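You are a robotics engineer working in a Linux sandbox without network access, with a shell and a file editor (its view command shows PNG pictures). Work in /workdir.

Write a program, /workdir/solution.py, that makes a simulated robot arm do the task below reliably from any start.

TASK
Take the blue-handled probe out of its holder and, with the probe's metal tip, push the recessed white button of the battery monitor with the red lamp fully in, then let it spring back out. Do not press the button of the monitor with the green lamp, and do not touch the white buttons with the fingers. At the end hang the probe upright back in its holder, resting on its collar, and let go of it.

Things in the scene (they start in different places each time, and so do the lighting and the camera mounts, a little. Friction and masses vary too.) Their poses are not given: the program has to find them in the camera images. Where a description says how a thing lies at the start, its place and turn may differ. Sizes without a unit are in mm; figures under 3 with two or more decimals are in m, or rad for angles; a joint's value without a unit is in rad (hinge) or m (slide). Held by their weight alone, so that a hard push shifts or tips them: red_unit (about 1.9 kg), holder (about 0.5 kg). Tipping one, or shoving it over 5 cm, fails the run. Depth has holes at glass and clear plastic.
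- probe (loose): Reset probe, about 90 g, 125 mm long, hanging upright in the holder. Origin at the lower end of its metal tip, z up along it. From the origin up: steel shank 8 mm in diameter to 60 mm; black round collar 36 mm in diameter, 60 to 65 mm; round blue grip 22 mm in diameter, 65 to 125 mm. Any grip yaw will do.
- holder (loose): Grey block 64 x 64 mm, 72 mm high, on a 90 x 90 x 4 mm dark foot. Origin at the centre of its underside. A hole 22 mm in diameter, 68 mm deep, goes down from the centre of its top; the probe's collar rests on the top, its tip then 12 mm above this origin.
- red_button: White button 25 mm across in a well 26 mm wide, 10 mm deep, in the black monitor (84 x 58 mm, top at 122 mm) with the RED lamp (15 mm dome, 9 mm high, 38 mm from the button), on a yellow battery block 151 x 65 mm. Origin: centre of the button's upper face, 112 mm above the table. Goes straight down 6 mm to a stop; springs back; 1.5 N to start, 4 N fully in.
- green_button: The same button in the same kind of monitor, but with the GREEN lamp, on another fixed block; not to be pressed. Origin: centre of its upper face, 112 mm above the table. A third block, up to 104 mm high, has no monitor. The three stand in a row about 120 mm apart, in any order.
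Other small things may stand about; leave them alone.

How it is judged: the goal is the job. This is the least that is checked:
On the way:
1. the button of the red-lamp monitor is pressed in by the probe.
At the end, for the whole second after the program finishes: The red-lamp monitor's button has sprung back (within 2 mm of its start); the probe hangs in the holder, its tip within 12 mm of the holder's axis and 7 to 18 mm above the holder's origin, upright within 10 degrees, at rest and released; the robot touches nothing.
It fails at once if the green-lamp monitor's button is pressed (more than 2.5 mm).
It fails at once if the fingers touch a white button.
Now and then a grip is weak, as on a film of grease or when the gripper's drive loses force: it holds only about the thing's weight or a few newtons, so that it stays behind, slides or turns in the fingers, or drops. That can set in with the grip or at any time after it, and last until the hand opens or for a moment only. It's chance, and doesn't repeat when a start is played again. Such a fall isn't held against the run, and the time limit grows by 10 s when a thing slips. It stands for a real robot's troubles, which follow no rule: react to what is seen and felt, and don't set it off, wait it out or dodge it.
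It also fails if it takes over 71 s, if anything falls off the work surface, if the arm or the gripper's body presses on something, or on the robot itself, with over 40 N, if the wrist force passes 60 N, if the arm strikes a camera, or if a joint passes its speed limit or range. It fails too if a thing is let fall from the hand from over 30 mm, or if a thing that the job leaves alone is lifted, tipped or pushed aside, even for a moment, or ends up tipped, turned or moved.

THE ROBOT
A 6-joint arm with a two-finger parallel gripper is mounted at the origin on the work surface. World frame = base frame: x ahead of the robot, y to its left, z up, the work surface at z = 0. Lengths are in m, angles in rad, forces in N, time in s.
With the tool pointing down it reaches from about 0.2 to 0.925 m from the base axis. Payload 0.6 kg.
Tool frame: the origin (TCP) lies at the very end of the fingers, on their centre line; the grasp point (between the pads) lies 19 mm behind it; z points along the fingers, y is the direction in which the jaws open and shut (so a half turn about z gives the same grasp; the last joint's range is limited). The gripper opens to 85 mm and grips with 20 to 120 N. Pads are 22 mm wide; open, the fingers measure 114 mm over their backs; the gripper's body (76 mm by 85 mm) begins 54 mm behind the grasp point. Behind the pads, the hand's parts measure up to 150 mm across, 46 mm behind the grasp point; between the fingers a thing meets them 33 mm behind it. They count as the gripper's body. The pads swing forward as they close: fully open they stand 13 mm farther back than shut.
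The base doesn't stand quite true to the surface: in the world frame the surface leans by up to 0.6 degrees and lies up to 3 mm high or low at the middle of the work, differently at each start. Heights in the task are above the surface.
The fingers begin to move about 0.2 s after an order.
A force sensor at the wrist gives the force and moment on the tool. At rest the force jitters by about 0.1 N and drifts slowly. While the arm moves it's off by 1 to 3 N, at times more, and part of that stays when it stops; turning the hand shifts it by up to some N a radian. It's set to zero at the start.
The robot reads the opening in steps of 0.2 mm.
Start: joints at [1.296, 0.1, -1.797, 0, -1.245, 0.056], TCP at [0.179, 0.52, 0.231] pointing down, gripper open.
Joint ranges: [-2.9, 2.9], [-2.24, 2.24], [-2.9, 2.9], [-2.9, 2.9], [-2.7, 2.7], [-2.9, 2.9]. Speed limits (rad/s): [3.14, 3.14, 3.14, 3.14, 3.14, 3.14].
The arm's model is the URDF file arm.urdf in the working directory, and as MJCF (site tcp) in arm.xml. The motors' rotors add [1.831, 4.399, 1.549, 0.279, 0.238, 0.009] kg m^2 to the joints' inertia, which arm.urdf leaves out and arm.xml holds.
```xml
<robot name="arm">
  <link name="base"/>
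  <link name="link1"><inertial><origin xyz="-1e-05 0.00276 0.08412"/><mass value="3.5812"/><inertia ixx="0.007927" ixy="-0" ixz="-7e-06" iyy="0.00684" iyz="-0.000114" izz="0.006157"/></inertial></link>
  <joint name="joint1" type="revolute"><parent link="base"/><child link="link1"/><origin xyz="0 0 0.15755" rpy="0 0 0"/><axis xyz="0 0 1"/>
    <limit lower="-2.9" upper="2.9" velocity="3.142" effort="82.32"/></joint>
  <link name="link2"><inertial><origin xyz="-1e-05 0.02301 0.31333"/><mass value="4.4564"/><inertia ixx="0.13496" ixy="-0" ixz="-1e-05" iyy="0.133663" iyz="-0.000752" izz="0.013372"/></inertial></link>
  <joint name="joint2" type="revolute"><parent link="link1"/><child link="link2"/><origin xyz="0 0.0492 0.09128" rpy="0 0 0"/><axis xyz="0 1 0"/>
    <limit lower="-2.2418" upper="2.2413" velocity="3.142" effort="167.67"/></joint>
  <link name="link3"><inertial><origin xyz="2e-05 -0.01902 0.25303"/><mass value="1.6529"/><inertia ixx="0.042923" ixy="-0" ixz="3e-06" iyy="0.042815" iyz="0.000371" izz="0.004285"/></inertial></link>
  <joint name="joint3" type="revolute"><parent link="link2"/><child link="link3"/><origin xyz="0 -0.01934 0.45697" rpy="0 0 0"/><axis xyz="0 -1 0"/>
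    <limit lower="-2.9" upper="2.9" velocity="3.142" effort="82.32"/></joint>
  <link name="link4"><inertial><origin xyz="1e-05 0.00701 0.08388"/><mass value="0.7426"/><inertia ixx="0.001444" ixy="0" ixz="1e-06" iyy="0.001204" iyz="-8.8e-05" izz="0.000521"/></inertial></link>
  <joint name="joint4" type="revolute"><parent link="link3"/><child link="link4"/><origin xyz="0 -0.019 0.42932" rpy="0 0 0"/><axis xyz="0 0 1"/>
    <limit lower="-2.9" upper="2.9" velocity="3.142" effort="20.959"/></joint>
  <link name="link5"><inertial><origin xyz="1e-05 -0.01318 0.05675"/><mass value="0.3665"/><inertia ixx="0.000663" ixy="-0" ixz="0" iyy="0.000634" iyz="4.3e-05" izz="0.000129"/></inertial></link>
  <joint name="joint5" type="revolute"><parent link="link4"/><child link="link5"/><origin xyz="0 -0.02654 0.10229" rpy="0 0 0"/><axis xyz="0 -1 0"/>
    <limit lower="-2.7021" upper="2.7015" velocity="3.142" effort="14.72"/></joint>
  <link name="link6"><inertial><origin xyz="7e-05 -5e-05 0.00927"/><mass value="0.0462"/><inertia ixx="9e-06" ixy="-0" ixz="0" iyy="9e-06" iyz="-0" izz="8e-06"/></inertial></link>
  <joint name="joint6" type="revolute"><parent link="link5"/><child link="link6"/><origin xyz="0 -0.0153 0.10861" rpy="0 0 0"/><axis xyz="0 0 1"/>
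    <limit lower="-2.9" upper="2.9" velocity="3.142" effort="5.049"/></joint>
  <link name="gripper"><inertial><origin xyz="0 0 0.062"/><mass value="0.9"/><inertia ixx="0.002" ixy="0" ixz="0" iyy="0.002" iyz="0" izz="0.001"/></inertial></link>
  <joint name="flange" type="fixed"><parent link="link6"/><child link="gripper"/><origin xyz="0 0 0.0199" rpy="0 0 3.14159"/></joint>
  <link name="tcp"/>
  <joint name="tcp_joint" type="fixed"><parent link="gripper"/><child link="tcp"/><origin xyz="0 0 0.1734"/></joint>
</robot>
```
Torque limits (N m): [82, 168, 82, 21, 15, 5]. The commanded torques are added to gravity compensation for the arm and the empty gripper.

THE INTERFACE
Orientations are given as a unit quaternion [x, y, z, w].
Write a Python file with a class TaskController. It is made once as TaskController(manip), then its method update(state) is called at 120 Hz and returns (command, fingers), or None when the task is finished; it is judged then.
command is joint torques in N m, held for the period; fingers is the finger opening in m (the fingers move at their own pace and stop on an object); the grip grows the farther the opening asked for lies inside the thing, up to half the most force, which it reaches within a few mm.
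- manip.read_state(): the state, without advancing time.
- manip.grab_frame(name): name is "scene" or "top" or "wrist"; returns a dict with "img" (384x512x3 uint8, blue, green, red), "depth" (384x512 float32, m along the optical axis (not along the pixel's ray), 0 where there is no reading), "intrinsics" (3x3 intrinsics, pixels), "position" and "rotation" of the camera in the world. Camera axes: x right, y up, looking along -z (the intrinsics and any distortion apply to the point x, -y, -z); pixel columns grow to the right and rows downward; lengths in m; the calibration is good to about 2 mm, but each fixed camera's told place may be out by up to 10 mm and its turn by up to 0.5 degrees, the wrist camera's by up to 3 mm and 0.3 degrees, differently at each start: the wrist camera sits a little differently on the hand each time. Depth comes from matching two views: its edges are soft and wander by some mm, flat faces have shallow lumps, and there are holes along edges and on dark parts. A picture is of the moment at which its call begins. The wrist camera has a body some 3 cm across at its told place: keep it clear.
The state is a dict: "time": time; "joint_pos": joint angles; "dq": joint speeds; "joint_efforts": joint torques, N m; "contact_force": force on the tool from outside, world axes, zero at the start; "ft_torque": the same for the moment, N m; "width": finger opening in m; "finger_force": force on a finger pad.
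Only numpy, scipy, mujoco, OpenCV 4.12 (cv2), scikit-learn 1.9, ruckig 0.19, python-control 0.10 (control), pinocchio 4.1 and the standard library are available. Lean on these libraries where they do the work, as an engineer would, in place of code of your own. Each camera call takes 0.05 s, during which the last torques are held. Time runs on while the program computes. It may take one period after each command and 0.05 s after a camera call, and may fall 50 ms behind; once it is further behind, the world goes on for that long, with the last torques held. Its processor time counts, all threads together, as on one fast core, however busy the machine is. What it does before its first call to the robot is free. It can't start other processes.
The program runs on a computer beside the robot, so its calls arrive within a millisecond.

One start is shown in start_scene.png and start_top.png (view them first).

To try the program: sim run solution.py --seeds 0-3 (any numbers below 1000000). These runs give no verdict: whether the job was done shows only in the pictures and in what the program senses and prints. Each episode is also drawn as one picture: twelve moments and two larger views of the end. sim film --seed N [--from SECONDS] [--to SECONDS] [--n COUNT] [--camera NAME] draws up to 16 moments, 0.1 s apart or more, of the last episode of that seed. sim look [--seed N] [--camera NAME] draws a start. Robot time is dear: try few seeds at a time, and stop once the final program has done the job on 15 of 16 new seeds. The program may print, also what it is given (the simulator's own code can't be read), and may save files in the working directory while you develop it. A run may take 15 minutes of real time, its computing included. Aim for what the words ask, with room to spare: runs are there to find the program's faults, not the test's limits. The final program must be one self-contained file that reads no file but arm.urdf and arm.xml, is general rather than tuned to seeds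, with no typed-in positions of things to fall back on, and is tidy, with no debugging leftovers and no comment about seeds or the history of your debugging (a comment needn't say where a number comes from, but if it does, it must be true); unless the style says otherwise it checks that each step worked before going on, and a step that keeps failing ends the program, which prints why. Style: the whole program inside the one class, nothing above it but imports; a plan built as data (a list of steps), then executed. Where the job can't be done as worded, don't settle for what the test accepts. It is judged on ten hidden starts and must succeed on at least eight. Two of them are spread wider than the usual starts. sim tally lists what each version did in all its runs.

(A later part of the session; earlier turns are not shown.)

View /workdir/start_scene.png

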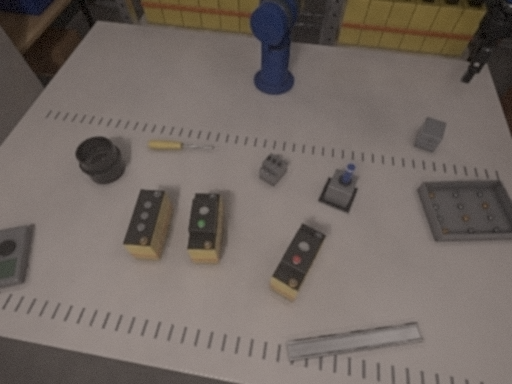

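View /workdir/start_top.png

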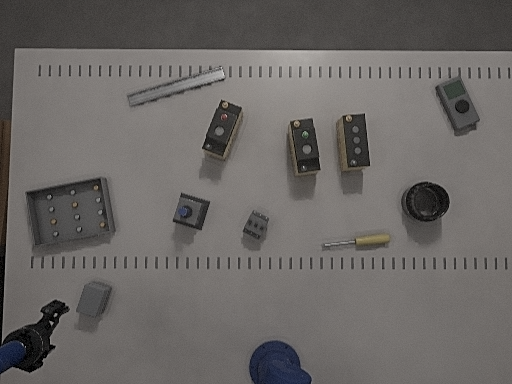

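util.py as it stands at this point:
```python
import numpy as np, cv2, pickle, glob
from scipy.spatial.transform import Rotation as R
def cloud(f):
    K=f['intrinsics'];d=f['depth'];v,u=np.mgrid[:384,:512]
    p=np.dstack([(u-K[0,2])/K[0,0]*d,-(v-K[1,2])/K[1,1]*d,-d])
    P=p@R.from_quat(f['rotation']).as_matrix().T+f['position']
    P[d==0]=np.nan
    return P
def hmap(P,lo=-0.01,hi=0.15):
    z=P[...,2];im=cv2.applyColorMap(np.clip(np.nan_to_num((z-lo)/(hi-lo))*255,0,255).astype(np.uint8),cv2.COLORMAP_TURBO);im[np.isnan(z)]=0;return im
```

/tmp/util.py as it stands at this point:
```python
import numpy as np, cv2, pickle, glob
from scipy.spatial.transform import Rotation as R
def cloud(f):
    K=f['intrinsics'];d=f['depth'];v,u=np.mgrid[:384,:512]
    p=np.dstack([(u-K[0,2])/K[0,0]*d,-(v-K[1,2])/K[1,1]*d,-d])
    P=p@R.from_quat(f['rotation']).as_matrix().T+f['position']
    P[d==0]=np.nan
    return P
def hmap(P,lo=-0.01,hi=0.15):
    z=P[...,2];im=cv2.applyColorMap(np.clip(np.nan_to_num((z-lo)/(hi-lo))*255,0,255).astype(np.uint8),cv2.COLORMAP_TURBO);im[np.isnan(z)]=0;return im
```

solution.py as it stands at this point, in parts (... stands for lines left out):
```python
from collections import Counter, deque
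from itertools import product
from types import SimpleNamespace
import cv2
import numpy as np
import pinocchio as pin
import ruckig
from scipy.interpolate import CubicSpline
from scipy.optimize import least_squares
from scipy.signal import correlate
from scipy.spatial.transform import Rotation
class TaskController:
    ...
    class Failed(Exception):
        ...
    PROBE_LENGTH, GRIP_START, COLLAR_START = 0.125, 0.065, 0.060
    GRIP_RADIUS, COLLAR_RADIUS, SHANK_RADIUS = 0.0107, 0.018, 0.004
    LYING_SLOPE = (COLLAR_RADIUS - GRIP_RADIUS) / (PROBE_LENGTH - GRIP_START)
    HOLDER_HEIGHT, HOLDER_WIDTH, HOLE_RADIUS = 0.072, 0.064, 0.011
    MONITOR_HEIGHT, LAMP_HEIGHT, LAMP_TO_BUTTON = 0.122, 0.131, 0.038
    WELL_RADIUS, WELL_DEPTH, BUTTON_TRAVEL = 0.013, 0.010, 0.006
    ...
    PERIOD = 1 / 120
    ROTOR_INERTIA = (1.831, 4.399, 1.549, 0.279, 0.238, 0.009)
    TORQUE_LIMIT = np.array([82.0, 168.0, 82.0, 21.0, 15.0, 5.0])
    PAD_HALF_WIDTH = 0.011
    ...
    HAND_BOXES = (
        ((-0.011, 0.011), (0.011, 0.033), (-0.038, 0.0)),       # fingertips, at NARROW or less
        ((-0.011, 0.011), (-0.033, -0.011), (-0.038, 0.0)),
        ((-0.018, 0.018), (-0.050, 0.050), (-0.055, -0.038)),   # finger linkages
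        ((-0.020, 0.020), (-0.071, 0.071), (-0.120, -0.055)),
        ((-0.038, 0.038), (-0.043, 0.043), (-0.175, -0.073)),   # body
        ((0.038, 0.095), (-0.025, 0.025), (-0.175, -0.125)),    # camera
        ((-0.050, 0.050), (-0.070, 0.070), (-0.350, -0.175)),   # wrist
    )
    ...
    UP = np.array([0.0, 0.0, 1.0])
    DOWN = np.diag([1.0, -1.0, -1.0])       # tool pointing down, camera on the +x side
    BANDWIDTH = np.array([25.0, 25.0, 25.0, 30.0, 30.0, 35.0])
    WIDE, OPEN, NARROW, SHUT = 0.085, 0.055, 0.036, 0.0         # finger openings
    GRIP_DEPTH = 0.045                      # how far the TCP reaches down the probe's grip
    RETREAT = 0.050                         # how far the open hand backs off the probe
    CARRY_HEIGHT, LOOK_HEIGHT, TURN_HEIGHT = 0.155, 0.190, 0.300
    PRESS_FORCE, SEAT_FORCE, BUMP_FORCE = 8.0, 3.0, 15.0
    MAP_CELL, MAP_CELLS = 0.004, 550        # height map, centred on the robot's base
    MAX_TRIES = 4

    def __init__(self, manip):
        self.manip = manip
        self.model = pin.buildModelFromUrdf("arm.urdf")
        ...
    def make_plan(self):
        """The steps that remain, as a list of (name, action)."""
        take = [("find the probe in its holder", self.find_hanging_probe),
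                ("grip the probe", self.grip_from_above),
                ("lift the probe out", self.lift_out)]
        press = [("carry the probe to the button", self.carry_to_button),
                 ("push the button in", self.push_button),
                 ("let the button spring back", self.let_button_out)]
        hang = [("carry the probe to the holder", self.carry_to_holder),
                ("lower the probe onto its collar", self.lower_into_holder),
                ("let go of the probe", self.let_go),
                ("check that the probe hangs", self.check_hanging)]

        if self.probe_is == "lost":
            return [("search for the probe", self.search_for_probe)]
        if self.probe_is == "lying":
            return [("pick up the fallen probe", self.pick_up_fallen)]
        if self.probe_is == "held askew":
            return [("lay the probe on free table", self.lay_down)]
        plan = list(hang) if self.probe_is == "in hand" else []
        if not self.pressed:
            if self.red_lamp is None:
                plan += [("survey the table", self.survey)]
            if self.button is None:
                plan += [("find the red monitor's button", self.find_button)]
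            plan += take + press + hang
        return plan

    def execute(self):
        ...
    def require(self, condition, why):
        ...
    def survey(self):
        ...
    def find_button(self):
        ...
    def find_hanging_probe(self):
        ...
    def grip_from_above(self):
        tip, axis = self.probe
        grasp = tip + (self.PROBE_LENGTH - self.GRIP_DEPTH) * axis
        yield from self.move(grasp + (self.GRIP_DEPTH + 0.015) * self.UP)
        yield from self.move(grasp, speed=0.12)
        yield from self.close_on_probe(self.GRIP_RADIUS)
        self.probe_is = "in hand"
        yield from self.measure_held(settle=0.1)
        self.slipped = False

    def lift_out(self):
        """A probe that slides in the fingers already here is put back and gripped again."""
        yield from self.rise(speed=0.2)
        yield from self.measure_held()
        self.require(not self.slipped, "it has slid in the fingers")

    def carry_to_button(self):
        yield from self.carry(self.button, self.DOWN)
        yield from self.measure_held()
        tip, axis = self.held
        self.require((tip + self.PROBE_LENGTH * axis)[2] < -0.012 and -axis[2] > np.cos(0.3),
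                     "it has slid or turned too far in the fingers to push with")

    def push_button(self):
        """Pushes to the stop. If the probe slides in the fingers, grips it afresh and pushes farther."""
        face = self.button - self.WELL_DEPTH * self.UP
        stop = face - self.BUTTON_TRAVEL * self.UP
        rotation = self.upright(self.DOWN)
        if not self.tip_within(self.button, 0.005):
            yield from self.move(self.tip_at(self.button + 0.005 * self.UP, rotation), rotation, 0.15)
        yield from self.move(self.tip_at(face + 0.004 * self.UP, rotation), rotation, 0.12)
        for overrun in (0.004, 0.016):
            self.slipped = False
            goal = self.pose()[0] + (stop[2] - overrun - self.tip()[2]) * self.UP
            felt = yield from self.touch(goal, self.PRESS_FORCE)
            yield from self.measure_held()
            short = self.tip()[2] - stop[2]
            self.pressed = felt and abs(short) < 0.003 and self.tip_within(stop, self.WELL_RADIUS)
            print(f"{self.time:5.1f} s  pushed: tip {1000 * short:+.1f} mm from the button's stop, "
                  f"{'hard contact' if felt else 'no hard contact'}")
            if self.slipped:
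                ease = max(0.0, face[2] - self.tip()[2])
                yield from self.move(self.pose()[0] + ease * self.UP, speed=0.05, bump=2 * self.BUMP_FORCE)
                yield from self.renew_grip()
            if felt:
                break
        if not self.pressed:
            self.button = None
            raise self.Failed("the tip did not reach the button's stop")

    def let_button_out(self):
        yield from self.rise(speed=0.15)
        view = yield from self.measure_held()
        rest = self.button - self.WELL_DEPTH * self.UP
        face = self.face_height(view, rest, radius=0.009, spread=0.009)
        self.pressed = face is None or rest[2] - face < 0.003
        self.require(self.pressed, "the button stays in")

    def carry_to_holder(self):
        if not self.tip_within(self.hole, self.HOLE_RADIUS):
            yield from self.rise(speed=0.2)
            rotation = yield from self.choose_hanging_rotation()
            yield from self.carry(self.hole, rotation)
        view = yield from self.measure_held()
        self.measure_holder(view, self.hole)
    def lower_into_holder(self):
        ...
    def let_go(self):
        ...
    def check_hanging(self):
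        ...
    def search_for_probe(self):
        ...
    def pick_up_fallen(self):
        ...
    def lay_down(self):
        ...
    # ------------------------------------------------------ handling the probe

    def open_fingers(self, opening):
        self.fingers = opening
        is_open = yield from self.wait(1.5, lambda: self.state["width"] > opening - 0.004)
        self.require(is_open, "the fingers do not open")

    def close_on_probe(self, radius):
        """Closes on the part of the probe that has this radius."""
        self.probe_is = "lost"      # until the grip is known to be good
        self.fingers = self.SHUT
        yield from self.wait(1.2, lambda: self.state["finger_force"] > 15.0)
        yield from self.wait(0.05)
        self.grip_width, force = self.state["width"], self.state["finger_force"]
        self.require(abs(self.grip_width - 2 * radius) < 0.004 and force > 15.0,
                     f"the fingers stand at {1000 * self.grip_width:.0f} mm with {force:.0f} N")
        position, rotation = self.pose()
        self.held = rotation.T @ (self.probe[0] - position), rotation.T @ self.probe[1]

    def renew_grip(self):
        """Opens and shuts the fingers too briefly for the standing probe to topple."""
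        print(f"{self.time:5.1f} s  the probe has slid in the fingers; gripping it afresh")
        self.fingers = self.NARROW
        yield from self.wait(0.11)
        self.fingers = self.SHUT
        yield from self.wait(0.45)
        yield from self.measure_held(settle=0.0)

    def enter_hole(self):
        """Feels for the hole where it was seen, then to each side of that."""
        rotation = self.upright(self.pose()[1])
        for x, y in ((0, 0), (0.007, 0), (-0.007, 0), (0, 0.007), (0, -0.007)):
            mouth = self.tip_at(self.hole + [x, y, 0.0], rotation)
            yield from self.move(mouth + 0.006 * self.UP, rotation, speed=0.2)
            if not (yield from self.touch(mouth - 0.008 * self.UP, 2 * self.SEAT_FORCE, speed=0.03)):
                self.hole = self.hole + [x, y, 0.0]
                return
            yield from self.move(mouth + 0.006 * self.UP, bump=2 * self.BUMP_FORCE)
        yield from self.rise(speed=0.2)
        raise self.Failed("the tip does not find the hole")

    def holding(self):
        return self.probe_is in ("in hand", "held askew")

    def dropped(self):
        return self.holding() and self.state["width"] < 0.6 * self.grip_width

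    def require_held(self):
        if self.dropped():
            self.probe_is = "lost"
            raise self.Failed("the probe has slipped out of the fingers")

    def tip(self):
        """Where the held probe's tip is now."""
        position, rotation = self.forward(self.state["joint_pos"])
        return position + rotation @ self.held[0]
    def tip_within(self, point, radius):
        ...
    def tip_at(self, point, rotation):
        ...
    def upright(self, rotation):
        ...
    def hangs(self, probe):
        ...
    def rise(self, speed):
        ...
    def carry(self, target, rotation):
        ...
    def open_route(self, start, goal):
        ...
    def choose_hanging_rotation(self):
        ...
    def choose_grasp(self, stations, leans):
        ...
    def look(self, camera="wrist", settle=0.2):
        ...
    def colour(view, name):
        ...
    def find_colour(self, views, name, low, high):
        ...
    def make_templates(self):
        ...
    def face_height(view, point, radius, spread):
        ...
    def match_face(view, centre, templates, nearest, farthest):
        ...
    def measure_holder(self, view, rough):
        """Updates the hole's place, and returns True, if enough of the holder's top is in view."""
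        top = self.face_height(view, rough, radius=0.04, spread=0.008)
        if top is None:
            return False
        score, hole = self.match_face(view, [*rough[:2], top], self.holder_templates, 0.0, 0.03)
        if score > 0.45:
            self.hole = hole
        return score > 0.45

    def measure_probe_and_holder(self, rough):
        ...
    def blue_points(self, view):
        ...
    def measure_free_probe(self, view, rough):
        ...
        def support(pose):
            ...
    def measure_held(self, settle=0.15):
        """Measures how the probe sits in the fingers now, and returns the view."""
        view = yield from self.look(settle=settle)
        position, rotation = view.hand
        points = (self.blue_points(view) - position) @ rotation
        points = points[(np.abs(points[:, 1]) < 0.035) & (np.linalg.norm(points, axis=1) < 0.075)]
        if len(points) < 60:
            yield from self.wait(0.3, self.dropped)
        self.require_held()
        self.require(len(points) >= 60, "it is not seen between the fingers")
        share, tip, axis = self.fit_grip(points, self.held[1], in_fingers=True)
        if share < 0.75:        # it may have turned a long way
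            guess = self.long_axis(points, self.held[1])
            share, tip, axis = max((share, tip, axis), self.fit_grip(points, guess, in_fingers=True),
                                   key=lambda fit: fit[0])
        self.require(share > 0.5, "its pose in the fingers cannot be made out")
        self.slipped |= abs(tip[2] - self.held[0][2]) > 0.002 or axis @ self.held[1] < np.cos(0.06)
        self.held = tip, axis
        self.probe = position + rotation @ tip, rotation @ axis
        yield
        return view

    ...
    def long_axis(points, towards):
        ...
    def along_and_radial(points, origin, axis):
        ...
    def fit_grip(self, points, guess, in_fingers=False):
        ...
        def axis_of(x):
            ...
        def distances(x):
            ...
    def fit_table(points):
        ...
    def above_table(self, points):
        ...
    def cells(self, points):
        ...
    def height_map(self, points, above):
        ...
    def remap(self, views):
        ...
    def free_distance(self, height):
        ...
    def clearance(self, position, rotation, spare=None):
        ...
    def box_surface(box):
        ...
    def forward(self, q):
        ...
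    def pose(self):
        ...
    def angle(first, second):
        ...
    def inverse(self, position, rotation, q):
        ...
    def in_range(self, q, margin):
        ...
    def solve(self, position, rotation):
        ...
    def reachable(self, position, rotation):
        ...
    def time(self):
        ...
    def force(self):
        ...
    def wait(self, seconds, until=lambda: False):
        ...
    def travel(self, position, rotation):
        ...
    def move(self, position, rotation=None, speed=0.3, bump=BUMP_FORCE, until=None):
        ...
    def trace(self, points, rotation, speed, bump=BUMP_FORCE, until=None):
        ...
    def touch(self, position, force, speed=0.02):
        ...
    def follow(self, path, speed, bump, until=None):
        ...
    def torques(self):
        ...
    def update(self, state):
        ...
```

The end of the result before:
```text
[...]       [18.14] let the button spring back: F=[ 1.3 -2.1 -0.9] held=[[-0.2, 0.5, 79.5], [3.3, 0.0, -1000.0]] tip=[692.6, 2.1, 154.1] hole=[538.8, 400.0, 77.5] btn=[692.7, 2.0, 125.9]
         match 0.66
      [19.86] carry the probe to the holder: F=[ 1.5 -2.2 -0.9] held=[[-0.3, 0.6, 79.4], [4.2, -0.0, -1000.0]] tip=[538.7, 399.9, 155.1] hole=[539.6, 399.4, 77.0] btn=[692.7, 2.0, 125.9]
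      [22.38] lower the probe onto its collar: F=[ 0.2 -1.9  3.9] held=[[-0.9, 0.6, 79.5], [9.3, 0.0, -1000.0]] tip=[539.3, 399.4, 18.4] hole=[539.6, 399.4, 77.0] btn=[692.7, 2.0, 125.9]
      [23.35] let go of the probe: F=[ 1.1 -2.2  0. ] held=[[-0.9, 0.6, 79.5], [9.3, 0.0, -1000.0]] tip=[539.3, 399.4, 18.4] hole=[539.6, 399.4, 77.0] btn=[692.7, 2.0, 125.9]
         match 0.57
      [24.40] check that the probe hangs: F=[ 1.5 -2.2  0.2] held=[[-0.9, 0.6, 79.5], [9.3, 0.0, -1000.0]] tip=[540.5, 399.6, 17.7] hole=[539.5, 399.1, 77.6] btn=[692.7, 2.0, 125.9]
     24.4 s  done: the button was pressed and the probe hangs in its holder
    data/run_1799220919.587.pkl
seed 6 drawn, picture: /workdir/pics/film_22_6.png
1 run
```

```bash
cd /workdir; sed -i 's/score > 0.45/score > 0.4/' solution.py; . inj.sh; inj "carry the probe to the holder" 0.7 7 | cut -c1-190; inj "let the button spring back" 0.35 8 | cut -c1-190
```

```text
seed 7: ran (65.73 s, 0.42 s of it while the program computed)
  peaks (forces smoothed over 0.04 s; joint_speed as a share of its limit): {'wrist_N': 8.34, 'joint_speed': 0.58}
  printed:
      [ 0.13] survey the table: F=[ 0.  0. -0.] held=None tip=None hole=None btn=None
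         match 0.92
      [ 3.26] find the red monitor's button: F=[-0.2 -1.6 -0.1] held=None tip=None hole=None btn=[684.1, -38.3, 126.3]
         match 0.58
      [ 4.78] find the probe in its holder: F=[-0.1 -1.3  0. ] held=None tip=[414.9, 229.5, 17.3] hole=[411.4, 227.2, 77.3] btn=[684.1, -38.3, 126.3]
      [ 6.63] grip the probe: F=[-0.1 -1.3  4.1] held=[[-0.5, -0.9, 80.0], [2.4, 0.0, -1000.0]] tip=[412.4, 229.8, 17.3] hole=[411.4, 227.2, 77.3] btn=[684.1, -38.3, 126.3]
      [ 7.81] lift the probe out: F=[-0.2 -1.5 -1. ] held=[[-0.4, -0.8, 79.9], [0.2, 0.0, -1000.0]] tip=[412.3, 229.6, 155.1] hole=[411.4, 227.2, 77.3] btn=[684.1, -38.3, 126.3]
      [ 9.57] carry the probe to the button: F=[-0.3 -1.4 -1. ] held=[[0.3, -0.8, 79.9], [-6.8, 0.0, -1000.0]] tip=[684.8, -38.3, 155.0] hole=[411.4, 227.2, 77.3] btn=[684.1, -38.3, 126.3]
     11.2 s  pushed: tip +1.7 mm from the button's stop, no hard contact
     11.4 s  the probe has slid in the fingers; gripping it afresh
     13.3 s  pushed: tip -0.1 mm from the button's stop, hard contact
     13.6 s  the probe has slid in the fingers; gripping it afresh
      [14.19] push the button in: F=[-0.3 -1.5 -0.1] held=[[-0.4, -0.9, 62.5], [3.6, 0.0, -1000.0]] tip=[683.3, -38.2, 116.2] hole=[411.4, 227.2, 77.3] btn=[684.1, -38.3, 126.3]
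      [14.90] let the button spring back: F=[-0.3 -1.6 -1.4] held=[[-0.1, -0.9, 62.4], [0.1, -0.0, -1000.0]] tip=[683.8, -38.1, 155.1] hole=[411.4, 227.2, 77.3] btn=[684.1, -38.3, 126.3]
     16.3 s  could not carry the probe to the holder: the probe has slipped out of the fingers
         match 0.81
      [19.54] search for the probe: F=[-0.2 -1.6 -0.3] held=[[-0.1, -0.9, 62.4], [0.1, -0.0, -1000.0]] tip=[501.4, 30.1, 30.6] hole=[409.7, 225.9, 76.8] btn=[684.1, -38.3, 126.3]
     26.1 s  could not pick up the fallen probe: the fingers stand at 3 mm with 59 N
         match 0.8
      [32.19] search for the probe: F=[-0.3 -1.6  0.1] held=[[-0.1, -0.9, 62.4], [0.1, -0.0, -1000.0]] tip=[501.4, 29.6, 30.6] hole=[410.4, 226.2, 76.8] btn=[684.1, -38.3, 126.3]
     38.7 s  could not pick up the fallen probe: the fingers stand at 3 mm with 59 N
         match 0.81
      [44.83] search for the probe: F=[-0.1 -1.6  0.1] held=[[-0.1, -0.9, 62.4], [0.1, -0.0, -1000.0]] tip=[501.8, 27.6, 30.6] hole=[409.7, 225.9, 76.8] btn=[684.1, -38.3, 126.3]
     51.4 s  could not pick up the fallen probe: the fingers stand at 4 mm with 59 N
         match 0.82
      [57.48] search for the probe: F=[-0.3 -1.7 -0.2] held=[[-0.1, -0.9, 62.4], [0.1, -0.0, -1000.0]] tip=[498.9, 26.6, 30.4] hole=[410.2, 225.9, 76.7] btn=[684.1, -38.3, 126.3]
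     64.0 s  could not pick up the fallen probe: the fingers stand at 4 mm with 59 N
    Giving up: 'pick up the fallen probe' failed 4 times.
    data/run_1799221029.234.pkl
seed 7 drawn, picture: /workdir/pics/film_23_7.png
1 run
seed 8: ran (19.48 s, 0.05 s of it while the program computed)
  peaks (forces smoothed over 0.04 s; joint_speed as a share of its limit): {'wrist_N': 9.07, 'joint_speed': 0.36}
  printed:
      [ 0.13] survey the table: F=[ 0. -0.  0.] held=None tip=None hole=None btn=None
         match 0.92
      [ 3.08] find the red monitor's button: F=[-1.1  3.1  0.1] held=None tip=None hole=None btn=[469.6, -86.0, 124.0]
         match 0.56
      [ 4.64] find the probe in its holder: F=[-0.8  3.3  0.1] held=None tip=[444.9, 343.9, 13.6] hole=[444.1, 342.8, 73.6] btn=[469.6, -86.0, 124.0]
      [ 6.49] grip the probe: F=[-1.1  3.7  4.1] held=[[-1.0, -1.0, 79.8], [4.9, -0.0, -1000.0]] tip=[443.4, 345.7, 13.9] hole=[444.1, 342.8, 73.6] btn=[469.6, -86.0, 124.0]
      [ 7.68] lift the probe out: F=[-1.1  3.1 -0.6] held=[[-1.3, -0.8, 79.7], [7.0, -0.0, -1000.0]] tip=[443.0, 345.4, 155.1] hole=[444.1, 342.8, 73.6] btn=[469.6, -86.0, 124.0]
      [ 9.46] carry the probe to the button: F=[-1.1  3.4 -0.8] held=[[-1.3, -0.9, 79.7], [6.9, -0.0, -1000.0]] tip=[469.7, -86.0, 155.0] hole=[444.1, 342.8, 73.6] btn=[469.6, -86.0, 124.0]
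     10.9 s  pushed: tip +0.1 mm from the button's stop, hard contact
      [10.88] push the button in: F=[-2.4  4.   9.2] held=[[-1.6, -1.0, 79.6], [10.0, 0.0, -1000.0]] tip=[469.6, -86.0, 108.1] hole=[444.1, 342.8, 73.6] btn=[469.6, -86.0, 124.0]
      [11.65] let the button spring back: F=[-0.9  3.2 -0.3] held=[[-2.4, -0.5, 116.7], [10.8, -0.0, -999.9]] tip=[468.8, -86.4, 117.3] hole=[444.1, 342.8, 73.6] btn=[469.6, -86.0, 124.0]
         match 0.58
      [13.88] carry the probe to the holder: F=[-1.1  3.6 -0.8] held=[[-1.6, -0.7, 119.2], [-0.1, -0.0, -1000.0]] tip=[445.0, 343.0, 152.5] hole=[444.8, 343.0, 73.0] btn=[469.6, -86.0, 124.0
      [16.43] lower the probe onto its collar: F=[-1.2  2.   4. ] held=[[-3.6, -0.8, 119.2], [14.7, -0.0, -999.9]] tip=[443.1, 343.2, 14.0] hole=[444.8, 343.0, 73.0] btn=[469.6, -86.0, 124.0
      [17.43] let go of the probe: F=[-0.9  3.4 -0.1] held=[[-3.6, -0.8, 119.2], [14.7, -0.0, -999.9]] tip=[443.1, 343.2, 14.0] hole=[444.8, 343.0, 73.0] btn=[469.6, -86.0, 124.0]
         match 0.55
      [18.13] check that the probe hangs: F=[-1.   3.2  0. ] held=[[-3.6, -0.8, 119.2], [14.7, -0.0, -999.9]] tip=[445.1, 340.4, 13.6] hole=[443.7, 343.4, 73.5] btn=[469.6, -86.0, 124.0]
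     18.1 s  done: the button was pressed and the probe hangs in its holder
    data/run_1799221064.631.pkl
seed 8 drawn, picture: /workdir/pics/film_24_8.png
1 run
```

```bash
cd /workdir; python - <<'E'
from util import *
log,fr=pickle.load(open('data/run_1799221029.234.pkl','rb'))
for l in log[::7]:
    if 10.1<l['time']<14.6 or 24<l['time']<26.3: print(round(l['time'],2),l['p'].round(4),l['contact_force'].round(1),round(l['width'],4),round(l['finger_force'],1))
E
sim film --seed 7 --from 24.3 --to 26.5 --n 8 --camera wrist
```

View /workdir/pics/film_23_7.png

```text
10.15 [ 0.6843 -0.0391  0.2002] [-0.4 -1.4 -1.1] 0.0213 24.6
10.21 [ 0.6843 -0.0391  0.2   ] [-0.4 -1.3 -0.4] 0.0213 24.6
10.27 [ 0.6842 -0.0391  0.1988] [-0.2 -1.2 -0.9] 0.0213 24.6
10.32 [ 0.6843 -0.0391  0.1976] [-0.4 -1.5 -1.1] 0.0213 24.6
10.38 [ 0.6843 -0.0391  0.1965] [-0.5 -1.7 -0.8] 0.0213 24.6
10.44 [ 0.6843 -0.0391  0.1955] [-0.4 -1.3  0.8] 0.0213 24.6
10.5 [ 0.6844 -0.0391  0.1945] [-0.4 -1.3  1.3] 0.0213 24.6
10.56 [ 0.6844 -0.0391  0.1934] [-0.5 -1.   2.1] 0.0213 24.6
10.62 [ 0.6845 -0.0391  0.1922] [-0.4 -1.3  2.6] 0.0213 24.6
10.68 [ 0.6845 -0.0391  0.191 ] [-0.4 -1.   2.7] 0.0213 24.6
10.73 [ 0.6845 -0.0391  0.1898] [-0.5 -1.1  2.3] 0.0213 24.6
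10.79 [ 0.6844 -0.0391  0.1886] [-0.5 -1.2  2.5] 0.0213 24.6
10.85 [ 0.6844 -0.0391  0.1873] [-0.6 -0.8  2.7] 0.0213 24.6
10.91 [ 0.6843 -0.0391  0.1862] [-0.3 -0.9  1.9] 0.0213 24.6
10.97 [ 0.6843 -0.0391  0.1861] [ 0.  -1.   2.5] 0.0213 24.6
11.03 [ 0.6843 -0.0391  0.186 ] [ 0.  -1.   2.3] 0.0213 24.6
11.08 [ 0.6843 -0.0391  0.186 ] [-0.  -0.9  2.2] 0.0213 24.6
11.19 [ 0.6843 -0.0391  0.186 ] [-0.1 -0.9  2.2] 0.0213 24.6
11.25 [ 0.6842 -0.0391  0.1864] [-0.6 -1.1  1.5] 0.0213 24.6
11.31 [ 0.6842 -0.0391  0.1883] [-0.2 -1.7  1.6] 0.0213 24.6
11.37 [ 0.6842 -0.0392  0.1893] [ 0.1 -1.4  0.9] 0.0213 24.5
11.43 [ 0.6841 -0.0392  0.1894] [ 0.2 -1.6  0.6] 0.0213 24.5
11.48 [ 0.6841 -0.0392  0.1897] [ 0.1 -1.6  0.5] 0.0213 24.5
11.54 [ 0.6841 -0.0392  0.1899] [ 0.1 -1.6  0.3] 0.0213 24.5
11.6 [ 0.6841 -0.0392  0.19  ] [ 0.3 -1.8  0.4] 0.0213 24.5
11.66 [ 0.6841 -0.0392  0.1901] [ 0.1 -1.9 -0.1] 0.0272 0.0
11.72 [ 0.6841 -0.0392  0.1901] [ 0.2 -2.1  0. ] 0.0352 0.0
11.78 [ 0.6841 -0.0392  0.1902] [ 0.1 -1.8 -0.3] 0.03 0.0
11.83 [ 0.6842 -0.0392  0.1902] [ 0.1  0.4 -0.8] 0.0215 10.8
11.89 [ 0.6842 -0.0392  0.1903] [-0.2 -1.6  0.2] 0.0207 58.5
11.95 [ 0.6842 -0.0392  0.1903] [-0.1 -1.8  0.4] 0.0207 58.5
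12.06 [ 0.6842 -0.0392  0.1904] [-0.1 -1.8  0.1] 0.0207 58.5
12.12 [ 0.6842 -0.0392  0.1903] [ 0.  -1.8 -0.4] 0.0213 24.2
12.18 [ 0.6842 -0.0392  0.1903] [-0.1 -1.9 -0.8] 0.0217 13.0
12.23 [ 0.6843 -0.0392  0.1899] [ 0.  -1.5  0.4] 0.0217 12.1
12.29 [ 0.6844 -0.0392  0.189 ] [ 0.2 -1.6  0.8] 0.0217 12.0
12.35 [ 0.6845 -0.0391  0.1877] [-0.1 -1.7  1.1] 0.0217 12.0
12.41 [ 0.6845 -0.0391  0.1864] [-0.4 -1.6  1. ] 0.0217 12.0
12.47 [ 0.6844 -0.0391  0.185 ] [-0.6 -1.7  1. ] 0.0217 12.0
12.53 [ 0.6844 -0.0391  0.1836] [-0.3 -1.8  1. ] 0.0217 12.0
12.58 [ 0.6843 -0.0391  0.1823] [-0.3 -1.8  0.5] 0.0217 12.0
12.64 [ 0.6843 -0.0391  0.1811] [ 0.  -1.1  0.9] 0.0217 12.0
12.7 [ 0.6843 -0.0391  0.1799] [-0.5 -1.3  1.1] 0.0217 12.0
12.76 [ 0.6843 -0.0391  0.1787] [-0.1 -1.3  1.3] 0.0217 12.0
12.82 [ 0.6843 -0.0391  0.1775] [ 0.  -1.4  1.4] 0.0207 58.5
12.88 [ 0.6843 -0.0391  0.1764] [-0.5 -1.   1.7] 0.0207 58.5
12.93 [ 0.6843 -0.0391  0.1753] [-0.7 -1.   2.5] 0.0207 58.5
12.99 [ 0.6843 -0.0391  0.1742] [-0.5 -1.   2.6] 0.0207 58.6
13.05 [ 0.6845 -0.0391  0.1734] [-1.4 -1.   9.5] 0.0207 59.3
13.11 [ 0.6845 -0.0391  0.1735] [-1.6 -1.1  8.7] 0.0207 59.3
13.17 [ 0.6845 -0.0391  0.1735] [-1.5 -1.1  8.5] 0.0207 59.3
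13.22 [ 0.6845 -0.0391  0.1735] [-1.5 -1.1  8.3] 0.0207 59.3
13.33 [ 0.6845 -0.0391  0.1735] [-1.4 -1.2  8.1] 0.0207 59.3
13.39 [ 0.6843 -0.0391  0.1741] [-0.8 -1.7  2. ] 0.0207 59.0
13.45 [ 0.6843 -0.0391  0.1762] [ 0.3 -1.7  2.1] 0.0207 58.9
13.51 [ 0.6842 -0.0391  0.1775] [ 0.2 -1.7  1.9] 0.0207 58.8
13.57 [ 0.6842 -0.0391  0.1777] [ 0.3 -1.8  1.1] 0.0207 58.8
13.62 [ 0.6842 -0.0391  0.178 ] [ 0.2 -1.7  1.1] 0.0207 58.8
13.68 [ 0.6842 -0.0391  0.1782] [-0.  -1.9  1. ] 0.0207 58.8
13.74 [ 0.6842 -0.0391  0.1784] [ 0.1 -1.9  0.8] 0.0207 58.8
13.8 [ 0.6841 -0.0391  0.1785] [-0.1 -1.4  0.2] 0.0255 0.0
13.86 [ 0.684  -0.0391  0.1785] [-0.3 -1.6  0. ] 0.034 0.0
13.92 [ 0.684  -0.0391  0.1785] [-0.2 -1.6 -0.1] 0.0312 0.0
13.97 [ 0.684  -0.0391  0.1786] [-0.3 -0.9 -0.3] 0.0226 0.0
14.03 [ 0.6841 -0.0391  0.1786] [-0.4 -1.5  0.3] 0.0207 58.5
14.09 [ 0.6841 -0.0391  0.1787] [-0.4 -1.4  0.3] 0.0207 58.5
14.2 [ 0.6842 -0.0391  0.1788] [-0.3 -1.6 -0.7] 0.0207 58.6
14.26 [ 0.6841 -0.0391  0.1793] [-0.7 -1.9 -1.8] 0.0207 58.6
14.32 [ 0.6841 -0.0391  0.183 ] [-0.6 -1.6 -2.9] 0.0207 58.6
14.38 [ 0.6842 -0.0391  0.1906] [ 0.4 -1.5 -1.8] 0.0207 58.6
14.43 [ 0.6843 -0.0391  0.1994] [-0.5 -1.4 -1.4] 0.0207 58.6
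14.49 [ 0.6843 -0.0391  0.2079] [-1.1 -2.  -0.9] 0.0207 58.6
14.55 [ 0.6843 -0.0391  0.2144] [-0.  -0.9 -0.5] 0.0207 58.6
24.01 [0.4901 0.0364 0.1375] [-0.9  0.9 -0.6] 0.0359 0.0
24.07 [0.49   0.0365 0.1258] [-0.1 -0.5 -0.9] 0.0359 0.0
24.12 [0.49   0.0365 0.1142] [-0.9 -0.1 -0.8] 0.0359 0.0
24.18 [0.49   0.0366 0.1025] [-0.   0.1  0.6] 0.0359 0.0
24.24 [0.4899 0.0367 0.0908] [-0.7  0.4  0.4] 0.0359 0.0
24.3 [0.4899 0.0366 0.0791] [0.4 0.8 1.3] 0.0359 0.0
24.36 [0.4899 0.0365 0.0675] [-0.5  0.   0.4] 0.0359 0.0
24.42 [0.49   0.0365 0.0577] [-0.6  1.  -1.5] 0.0359 0.0
24.48 [0.49   0.0364 0.0518] [-1.4  0.3 -1.4] 0.0359 0.0
24.53 [0.4901 0.0364 0.05  ] [-0.8  0.4 -0.8] 0.0359 0.0
24.59 [0.4901 0.0364 0.0499] [-0.9  0.8 -0.4] 0.0359 0.0
24.65 [0.4901 0.0364 0.0498] [-1.   0.8 -0.5] 0.0359 0.0
24.71 [0.4901 0.0363 0.0497] [-1.2  0.5 -0.2] 0.0359 0.0
24.77 [0.4901 0.0364 0.0487] [-1.1  0.9 -0.1] 0.0359 0.0
24.82 [0.4901 0.0364 0.047 ] [-1.2  1.  -0.3] 0.0359 0.0
24.88 [0.4901 0.0363 0.0452] [-1.   0.7 -0.3] 0.0359 0.0
24.94 [0.49   0.0363 0.0435] [-0.5  0.8 -0.6] 0.0359 0.0
25.0 [0.4901 0.0363 0.0418] [-0.7  0.8 -0.7] 0.0359 0.0
25.06 [0.4901 0.0364 0.04  ] [-1.5  0.5 -0.8] 0.0359 0.0
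25.12 [0.4901 0.0364 0.0383] [-1.1  0.9 -0.5] 0.0359 0.0
25.18 [0.4901 0.0364 0.0366] [-1.   0.8 -0.9] 0.0359 0.0
25.23 [0.4901 0.0363 0.0348] [-0.8  0.8 -0.2] 0.0359 0.0
25.29 [0.4901 0.0363 0.0331] [-0.7  0.9 -0.2] 0.0359 0.0
25.35 [0.4901 0.0363 0.0313] [-0.6  1.1 -0.4] 0.0359 0.0
25.41 [0.4901 0.0363 0.0295] [-0.4  0.5 -0.1] 0.0359 0.0
25.47 [0.4901 0.0363 0.0278] [-0.6  0.5 -0.2] 0.0359 0.0
25.52 [0.4901 0.0363 0.0261] [-0.8  0.8  0. ] 0.0359 0.0
25.58 [0.49   0.0363 0.0248] [-1.   0.7 -0.6] 0.0359 0.0
25.64 [0.4901 0.0363 0.0248] [-1.   0.7 -0.3] 0.0359 0.0
25.7 [0.4901 0.0363 0.0248] [-0.9  0.7 -0.1] 0.0359 0.0
25.76 [0.4901 0.0363 0.0248] [-1.   0.6 -0.2] 0.0359 0.0
25.82 [0.49   0.0363 0.0247] [-1.   0.7 -0.3] 0.0359 0.0
25.88 [0.49   0.0363 0.0247] [-0.9  0.8 -0.5] 0.03 0.0
25.93 [0.49   0.0363 0.0247] [-1.   0.7 -0.4] 0.0215 0.0
25.99 [0.49   0.0363 0.0247] [-1.1  0.8 -0.5] 0.0127 0.0
26.05 [0.4901 0.0364 0.0247] [-0.4  1.3 -0.2] 0.0044 43.4
26.11 [0.4901 0.0364 0.0247] [-0.4  1.1  0.1] 0.0034 58.8
26.17 [0.4901 0.0364 0.0247] [-0.6  1.1  0.1] 0.0034 58.8
26.23 [0.4901 0.0364 0.0247] [-0.6  1.2  0.2] 0.0034 58.8
26.28 [0.4901 0.0364 0.0247] [-0.7  1.2  0.2] 0.0034 58.8
picture: /workdir/pics/part_2_7.png
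```

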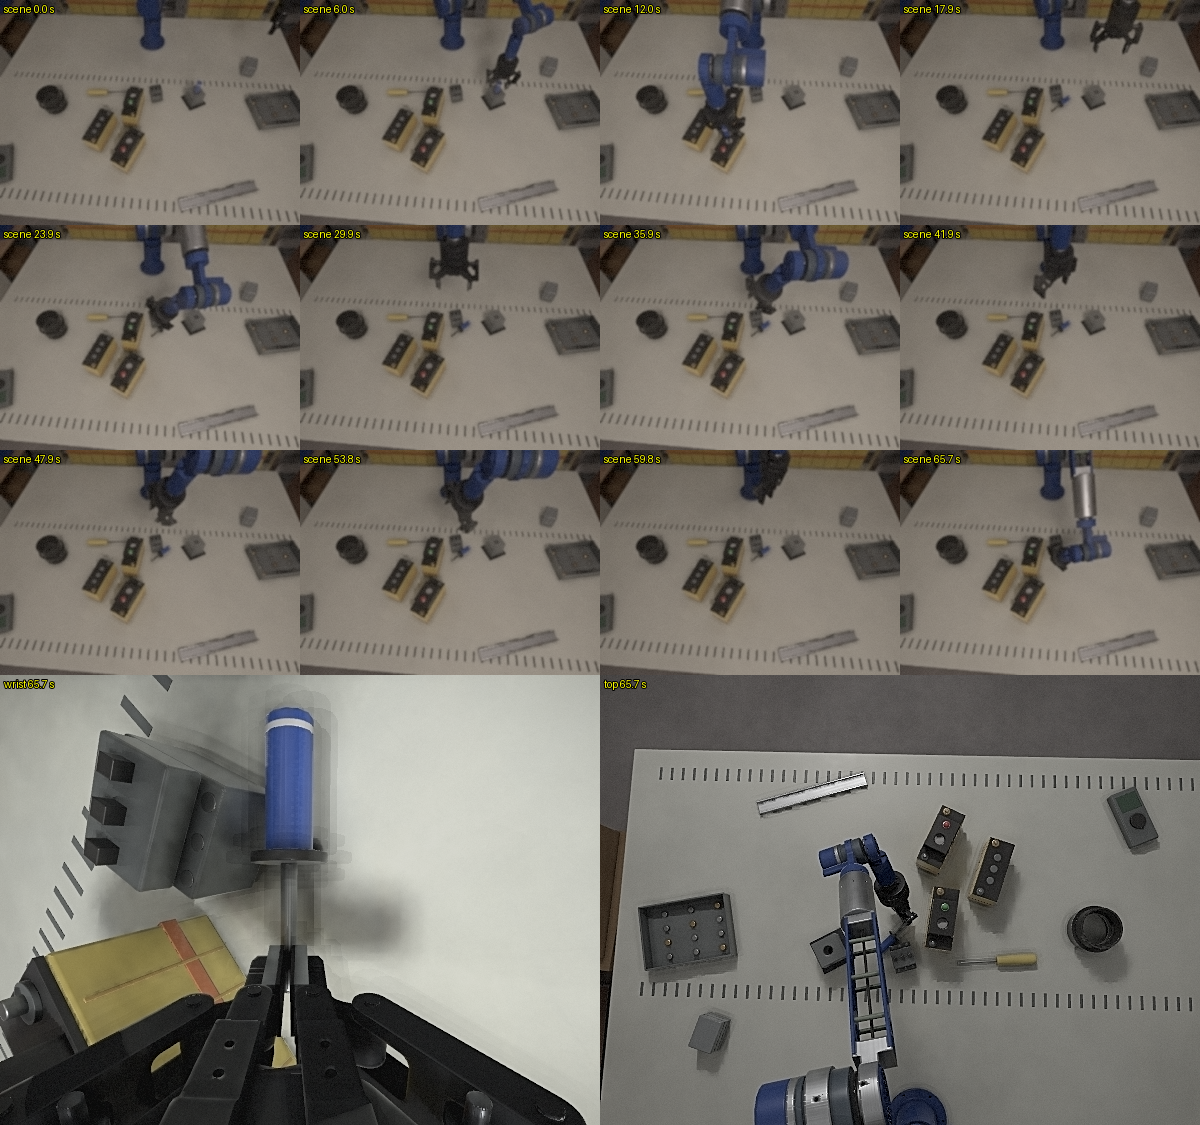

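```bash
cd /workdir; python - <<'E'
import pickle
log,fr=pickle.load(open('data/run_1799221029.234.pkl','rb'))
print([(round(l['time'],2),round(l['width'],4),round(l['finger_force'],1)) for l in log[::6] if 16<l['time']<16.7])
s=open('solution.py').read()
def rep(a,b):
    global s
    assert s.count(a)==1,(s.count(a),a)
    s=s.replace(a,b)
def between(a,b,new):
    global s
    i=s.index(a);j=s.index(b,i);s=s[:i]+new+s[j:]
rep('''            if self.slipped:
                ease = max(0.0, face[2] - self.tip()[2])
                yield from self.move(self.pose()[0] + ease * self.UP, speed=0.05, bump=2 * self.BUMP_FORCE)
                yield from self.renew_grip()
''','''            if self.grip_is_poor():
                yield from self.renew_grip(max(face[2], self.tip()[2]))
''')
rep("            self.slipped = False\n            goal","            goal")
between("    def let_button_out","        face = self.face_height",'''    def let_button_out(self):
        """Draws the probe out of the well; if it slides, stands it on the button for a new grip."""
        rest = self.button - self.WELL_DEPTH * self.UP
        for renewals_left in (2, 1, 0):
            yield from self.rise(speed=0.15)
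            view = yield from self.measure_held()
            if not (renewals_left and self.grip_is_poor() and self.tip_within(rest, 0.007)):
                break
            yield from self.renew_grip(rest[2])
''')
rep('''        """A probe that slides in the fingers already here is put back and gripped again."""''','''        """If the grip proves poor already here, the probe is put back and gripped again."""''')
rep('''self.require(not self.slipped, "it has slid in the fingers")''','''self.require(not self.grip_is_poor(), "the grip is weak, or the probe has slid in it")''')
rep('''        yield from self.measure_held(settle=0.1)
        self.slipped = False
''','''        yield from self.measure_held(settle=0.1)
''')
rep("        self.slipped |= abs","        self.slipped = abs")
between("    def close_on_probe","    def enter_hole",'''    def close_on_probe(self, radius):
        """Closes on the part of the probe that has this radius."""
        self.probe_is = "lost"      # until the grip is known to be good
        for tries_left in (2, 1, 0):
            self.fingers = self.SHUT
            firm = yield from self.wait(0.7, self.grip_is_firm)
            if firm or not tries_left:
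                break
            yield from self.open_fingers(self.NARROW)
        yield from self.wait(0.05)
        self.grip_width = self.state["width"]
        self.require(firm and 0.5 * radius < self.grip_width < 2 * radius + 0.004,
                     f"the fingers stand at {1000 * self.grip_width:.0f} mm "
                     f"with {self.state['finger_force']:.0f} N")
        position, rotation = self.pose()
        self.held = rotation.T @ (self.probe[0] - position), rotation.T @ self.probe[1]

    def grip_is_firm(self):
        return self.state["finger_force"] > self.FIRM_GRIP

    def grip_depth(self):
        """How far the top of a probe held lengthwise lies behind the TCP."""
        return -(self.held[0] + self.PROBE_LENGTH * self.held[1])[2]

    def grip_is_poor(self):
        return self.slipped or not self.grip_is_firm() or self.grip_depth() < 0.6 * self.GRIP_DEPTH

    def renew_grip(self, height):
        """Stands the probe on its flat tip at that height, and briefly opens and shuts the fingers."""
        print(f"{self.time:5.1f} s  the grip is poor; gripping the probe afresh")
        rotation = self.upright(self.pose()[1])
        yield from self.move(self.tip_at(np.r_[self.tip()[:2], height], rotation), rotation,
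                             speed=0.08, bump=2 * self.BUMP_FORCE)
        self.fingers = self.NARROW
        yield from self.wait(0.11)
        shortfall = self.GRIP_DEPTH - self.grip_depth()
        if shortfall > 0.012:
            yield from self.open_fingers(self.NARROW)
            yield from self.move(self.pose()[0] - shortfall * self.UP)
        self.fingers = self.SHUT
        yield from self.wait(0.45)
        yield from self.measure_held(settle=0.0)

''')
rep('''        tip, axis = self.held
        self.require((tip + self.PROBE_LENGTH * axis)[2] < -0.012 and -axis[2] > np.cos(0.3),''','''        self.require(self.grip_depth() > 0.005 and -self.held[1][2] > np.cos(0.3),''')
rep("PRESS_FORCE, SEAT_FORCE, BUMP_FORCE = 8.0, 3.0, 15.0","PRESS_FORCE, SEAT_FORCE, BUMP_FORCE, FIRM_GRIP = 8.0, 3.0, 15.0, 45.0")
open('solution.py','w').write(s)
E
. inj.sh; inj "carry the probe to the holder" 0.7 7 | cut -c1-190; inj "let the button spring back" 0.35 8 | cut -c1-190
```

```text
[(16.05, 0.026, 0.0), (16.1, 0.0201, 0.0), (16.15, 0.0127, 0.0), (16.2, 0.0051, 0.0), (16.25, 0.0002, 0.0), (16.3, 0.0, 0.0), (16.35, 0.0, 0.0), (16.4, 0.0, 0.0), (16.45, 0.0, 0.0), (16.5, 0.0013, 0.0), (16.55, 0.0084, 0.0), (16.6, 0.0158, 0.0), (16.65, 0.0234, 0.0)]
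seed 7: ran (60.64 s, 0.22 s of it while the program computed)
  peaks (forces smoothed over 0.04 s; joint_speed as a share of its limit): {'wrist_N': 8.92, 'joint_speed': 0.58}
  printed:
      [ 0.13] survey the table: F=[ 0.  0. -0.] held=None tip=None hole=None btn=None
         match 0.92
      [ 3.26] find the red monitor's button: F=[-0.2 -1.6 -0.1] held=None tip=None hole=None btn=[684.1, -38.3, 126.3]
         match 0.58
      [ 4.78] find the probe in its holder: F=[-0.1 -1.3  0. ] held=None tip=[414.9, 229.5, 17.3] hole=[411.4, 227.2, 77.3] btn=[684.1, -38.3, 126.3]
      [ 6.63] grip the probe: F=[-0.1 -1.3  4.1] held=[[-0.5, -0.9, 80.0], [2.4, 0.0, -1000.0]] tip=[412.4, 229.8, 17.3] hole=[411.4, 227.2, 77.3] btn=[684.1, -38.3, 126.3]
      7.1 s  could not lift the probe out: the probe has slipped out of the fingers
         match 0.62
      [10.39] search for the probe: F=[-0.3 -1.6  0.1] held=[[-0.5, -0.9, 80.0], [2.4, 0.0, -1000.0]] tip=[410.2, 229.0, 17.2] hole=[410.2, 227.0, 77.2] btn=[684.1, -38.3, 126.3]
         match 0.58
      [11.07] find the probe in its holder: F=[-0.2 -1.3  0. ] held=[[-0.5, -0.9, 80.0], [2.4, 0.0, -1000.0]] tip=[413.9, 231.3, 17.4] hole=[410.8, 227.4, 77.3] btn=[684.1, -38.3, 126.3]
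      [12.93] grip the probe: F=[-0.2 -1.2  3.6] held=[[0.2, -0.9, 80.0], [-4.1, 0.0, -1000.0]] tip=[412.5, 231.0, 17.4] hole=[410.8, 227.4, 77.3] btn=[684.1, -38.3, 126.3]
      [14.09] lift the probe out: F=[-0.1 -1.5 -1.1] held=[[0.2, -0.9, 80.0], [-3.7, 0.0, -1000.0]] tip=[412.3, 230.9, 155.0] hole=[410.8, 227.4, 77.3] btn=[684.1, -38.3, 126.3]
      [15.88] carry the probe to the button: F=[-0.3 -1.5 -1. ] held=[[-0.6, -1.0, 80.0], [4.4, 0.0, -1000.0]] tip=[683.3, -38.3, 155.0] hole=[410.8, 227.4, 77.3] btn=[684.1, -38.3, 126.3]
     17.3 s  pushed: tip -0.1 mm from the button's stop, hard contact
      [17.31] push the button in: F=[-1.7 -0.9  8.6] held=[[-0.2, -0.9, 80.0], [0.1, 0.0, -1000.0]] tip=[684.8, -38.4, 110.2] hole=[410.8, 227.4, 77.3] btn=[684.1, -38.3, 126.3]
      [18.05] let the button spring back: F=[-0.4 -1.4 -1.1] held=[[-0.0, -0.9, 80.1], [-1.3, -0.0, -1000.0]] tip=[684.6, -38.4, 153.9] hole=[410.8, 227.4, 77.3] btn=[684.1, -38.3, 126.3]
     19.5 s  could not carry the probe to the holder: the probe has slipped out of the fingers
         match 0.79
      [22.63] search for the probe: F=[-0.2 -1.6 -0.1] held=[[-0.0, -0.9, 80.1], [-1.3, -0.0, -1000.0]] tip=[555.6, 359.4, 30.9] hole=[410.8, 227.9, 77.2] btn=[684.1, -38.3, 126.3]
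      [27.18] pick up the fallen probe: F=[-0.2 -1.5 -0.8] held=[[100.5, -0.9, -5.8], [-1000.0, 0.0, 9.8]] tip=[558.6, 361.1, 171.8] hole=[410.8, 227.9, 77.2] btn=[684.1, -38.3, 126.3]
      [30.47] carry the probe to the holder: F=[-2.4  0.3 -2.8] held=[[97.4, -5.5, -25.5], [-997.5, 70.6, 6.1]] tip=[391.1, 223.4, 157.8] hole=[410.8, 227.9, 77.2] btn=[684.1, -38.3, 126.3]
     37.5 s  could not lower the probe onto its collar: the tip does not find the hole
      [37.76] carry the probe to the holder: F=[-2.3  0.4 -3.2] held=[[97.6, 1.0, -25.5], [-1000.0, -0.0, 6.3]] tip=[410.8, 227.1, 155.7] hole=[410.8, 227.9, 77.2] btn=[684.1, -38.3, 126.3]
     44.7 s  could not lower the probe onto its collar: the tip does not find the hole
      [44.96] carry the probe to the holder: F=[-2.4  0.1 -3.2] held=[[97.5, 1.2, -26.6], [-999.8, 0.0, 19.5]] tip=[409.7, 220.7, 156.0] hole=[410.8, 227.9, 77.2] btn=[684.1, -38.3, 126.3]
     52.0 s  could not lower the probe onto its collar: the tip does not find the hole
      [52.22] carry the probe to the holder: F=[-2.2 -0.1 -3.4] held=[[97.2, 0.8, -25.6], [-1000.0, 0.0, 6.6]] tip=[411.7, 220.2, 155.9] hole=[410.8, 227.9, 77.2] btn=[684.1, -38.3, 126.3]
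     59.1 s  could not lower the probe onto its collar: the tip does not find the hole
    Giving up: 'lower the probe onto its collar' failed 4 times.
    data/run_1799221214.305.pkl
seed 7 drawn, picture: /workdir/pics/film_25_7.png
1 run
seed 8: ran (21.62 s, 0.06 s of it while the program computed)
  peaks (forces smoothed over 0.04 s; joint_speed as a share of its limit): {'wrist_N': 9.07, 'joint_speed': 0.36}
  printed:
      [ 0.13] survey the table: F=[ 0. -0.  0.] held=None tip=None hole=None btn=None
         match 0.92
      [ 3.08] find the red monitor's button: F=[-1.1  3.1  0.1] held=None tip=None hole=None btn=[469.6, -86.0, 124.0]
         match 0.56
      [ 4.64] find the probe in its holder: F=[-0.8  3.3  0.1] held=None tip=[444.9, 343.9, 13.6] hole=[444.1, 342.8, 73.6] btn=[469.6, -86.0, 124.0]
      [ 6.49] grip the probe: F=[-1.1  3.7  4.1] held=[[-1.0, -1.0, 79.8], [4.9, -0.0, -1000.0]] tip=[443.4, 345.7, 13.9] hole=[444.1, 342.8, 73.6] btn=[469.6, -86.0, 124.0]
      [ 7.68] lift the probe out: F=[-1.1  3.1 -0.6] held=[[-1.3, -0.8, 79.7], [7.0, -0.0, -1000.0]] tip=[443.0, 345.4, 155.1] hole=[444.1, 342.8, 73.6] btn=[469.6, -86.0, 124.0]
      [ 9.46] carry the probe to the button: F=[-1.1  3.4 -0.8] held=[[-1.3, -0.9, 79.7], [6.9, -0.0, -1000.0]] tip=[469.7, -86.0, 155.0] hole=[444.1, 342.8, 73.6] btn=[469.6, -86.0, 124.0]
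     10.9 s  pushed: tip +0.1 mm from the button's stop, hard contact
      [10.88] push the button in: F=[-2.4  4.   9.2] held=[[-1.6, -1.0, 79.6], [10.0, 0.0, -1000.0]] tip=[469.6, -86.0, 108.1] hole=[444.1, 342.8, 73.6] btn=[469.6, -86.0, 124.0]
     11.7 s  the grip is poor; gripping the probe afresh
      [13.87] let the button spring back: F=[-1.1  3.6 -0.9] held=[[-1.3, -0.9, 79.9], [18.9, -0.0, -999.8]] tip=[469.6, -86.0, 155.0] hole=[444.1, 342.8, 73.6] btn=[469.6, -86.0, 124.0]
         match 0.64
      [15.63] carry the probe to the holder: F=[-1.1  3.4 -1.1] held=[[-0.8, -0.8, 79.9], [14.7, -0.0, -999.9]] tip=[444.6, 342.8, 155.1] hole=[444.1, 343.3, 73.2] btn=[469.6, -86.0, 124.0]
      [18.19] lower the probe onto its collar: F=[-1.7  3.4  3.1] held=[[-0.7, -0.7, 80.0], [12.8, -0.0, -999.9]] tip=[444.4, 343.3, 14.0] hole=[444.1, 343.3, 73.2] btn=[469.6, -86.0, 124.0]
      [19.17] let go of the probe: F=[-1.2  3.2  0. ] held=[[-0.7, -0.7, 80.0], [12.8, -0.0, -999.9]] tip=[444.4, 343.3, 14.0] hole=[444.1, 343.3, 73.2] btn=[469.6, -86.0, 124.0]
         match 0.56
      [20.26] check that the probe hangs: F=[-1.2  3.4  0.1] held=[[-0.7, -0.7, 80.0], [12.8, -0.0, -999.9]] tip=[444.9, 342.2, 13.5] hole=[443.3, 343.8, 73.5] btn=[469.6, -86.0, 124.0]
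     20.3 s  done: the button was pressed and the probe hangs in its holder
    data/run_1799221247.724.pkl
seed 8 drawn, picture: /workdir/pics/film_26_8.png
1 run
```

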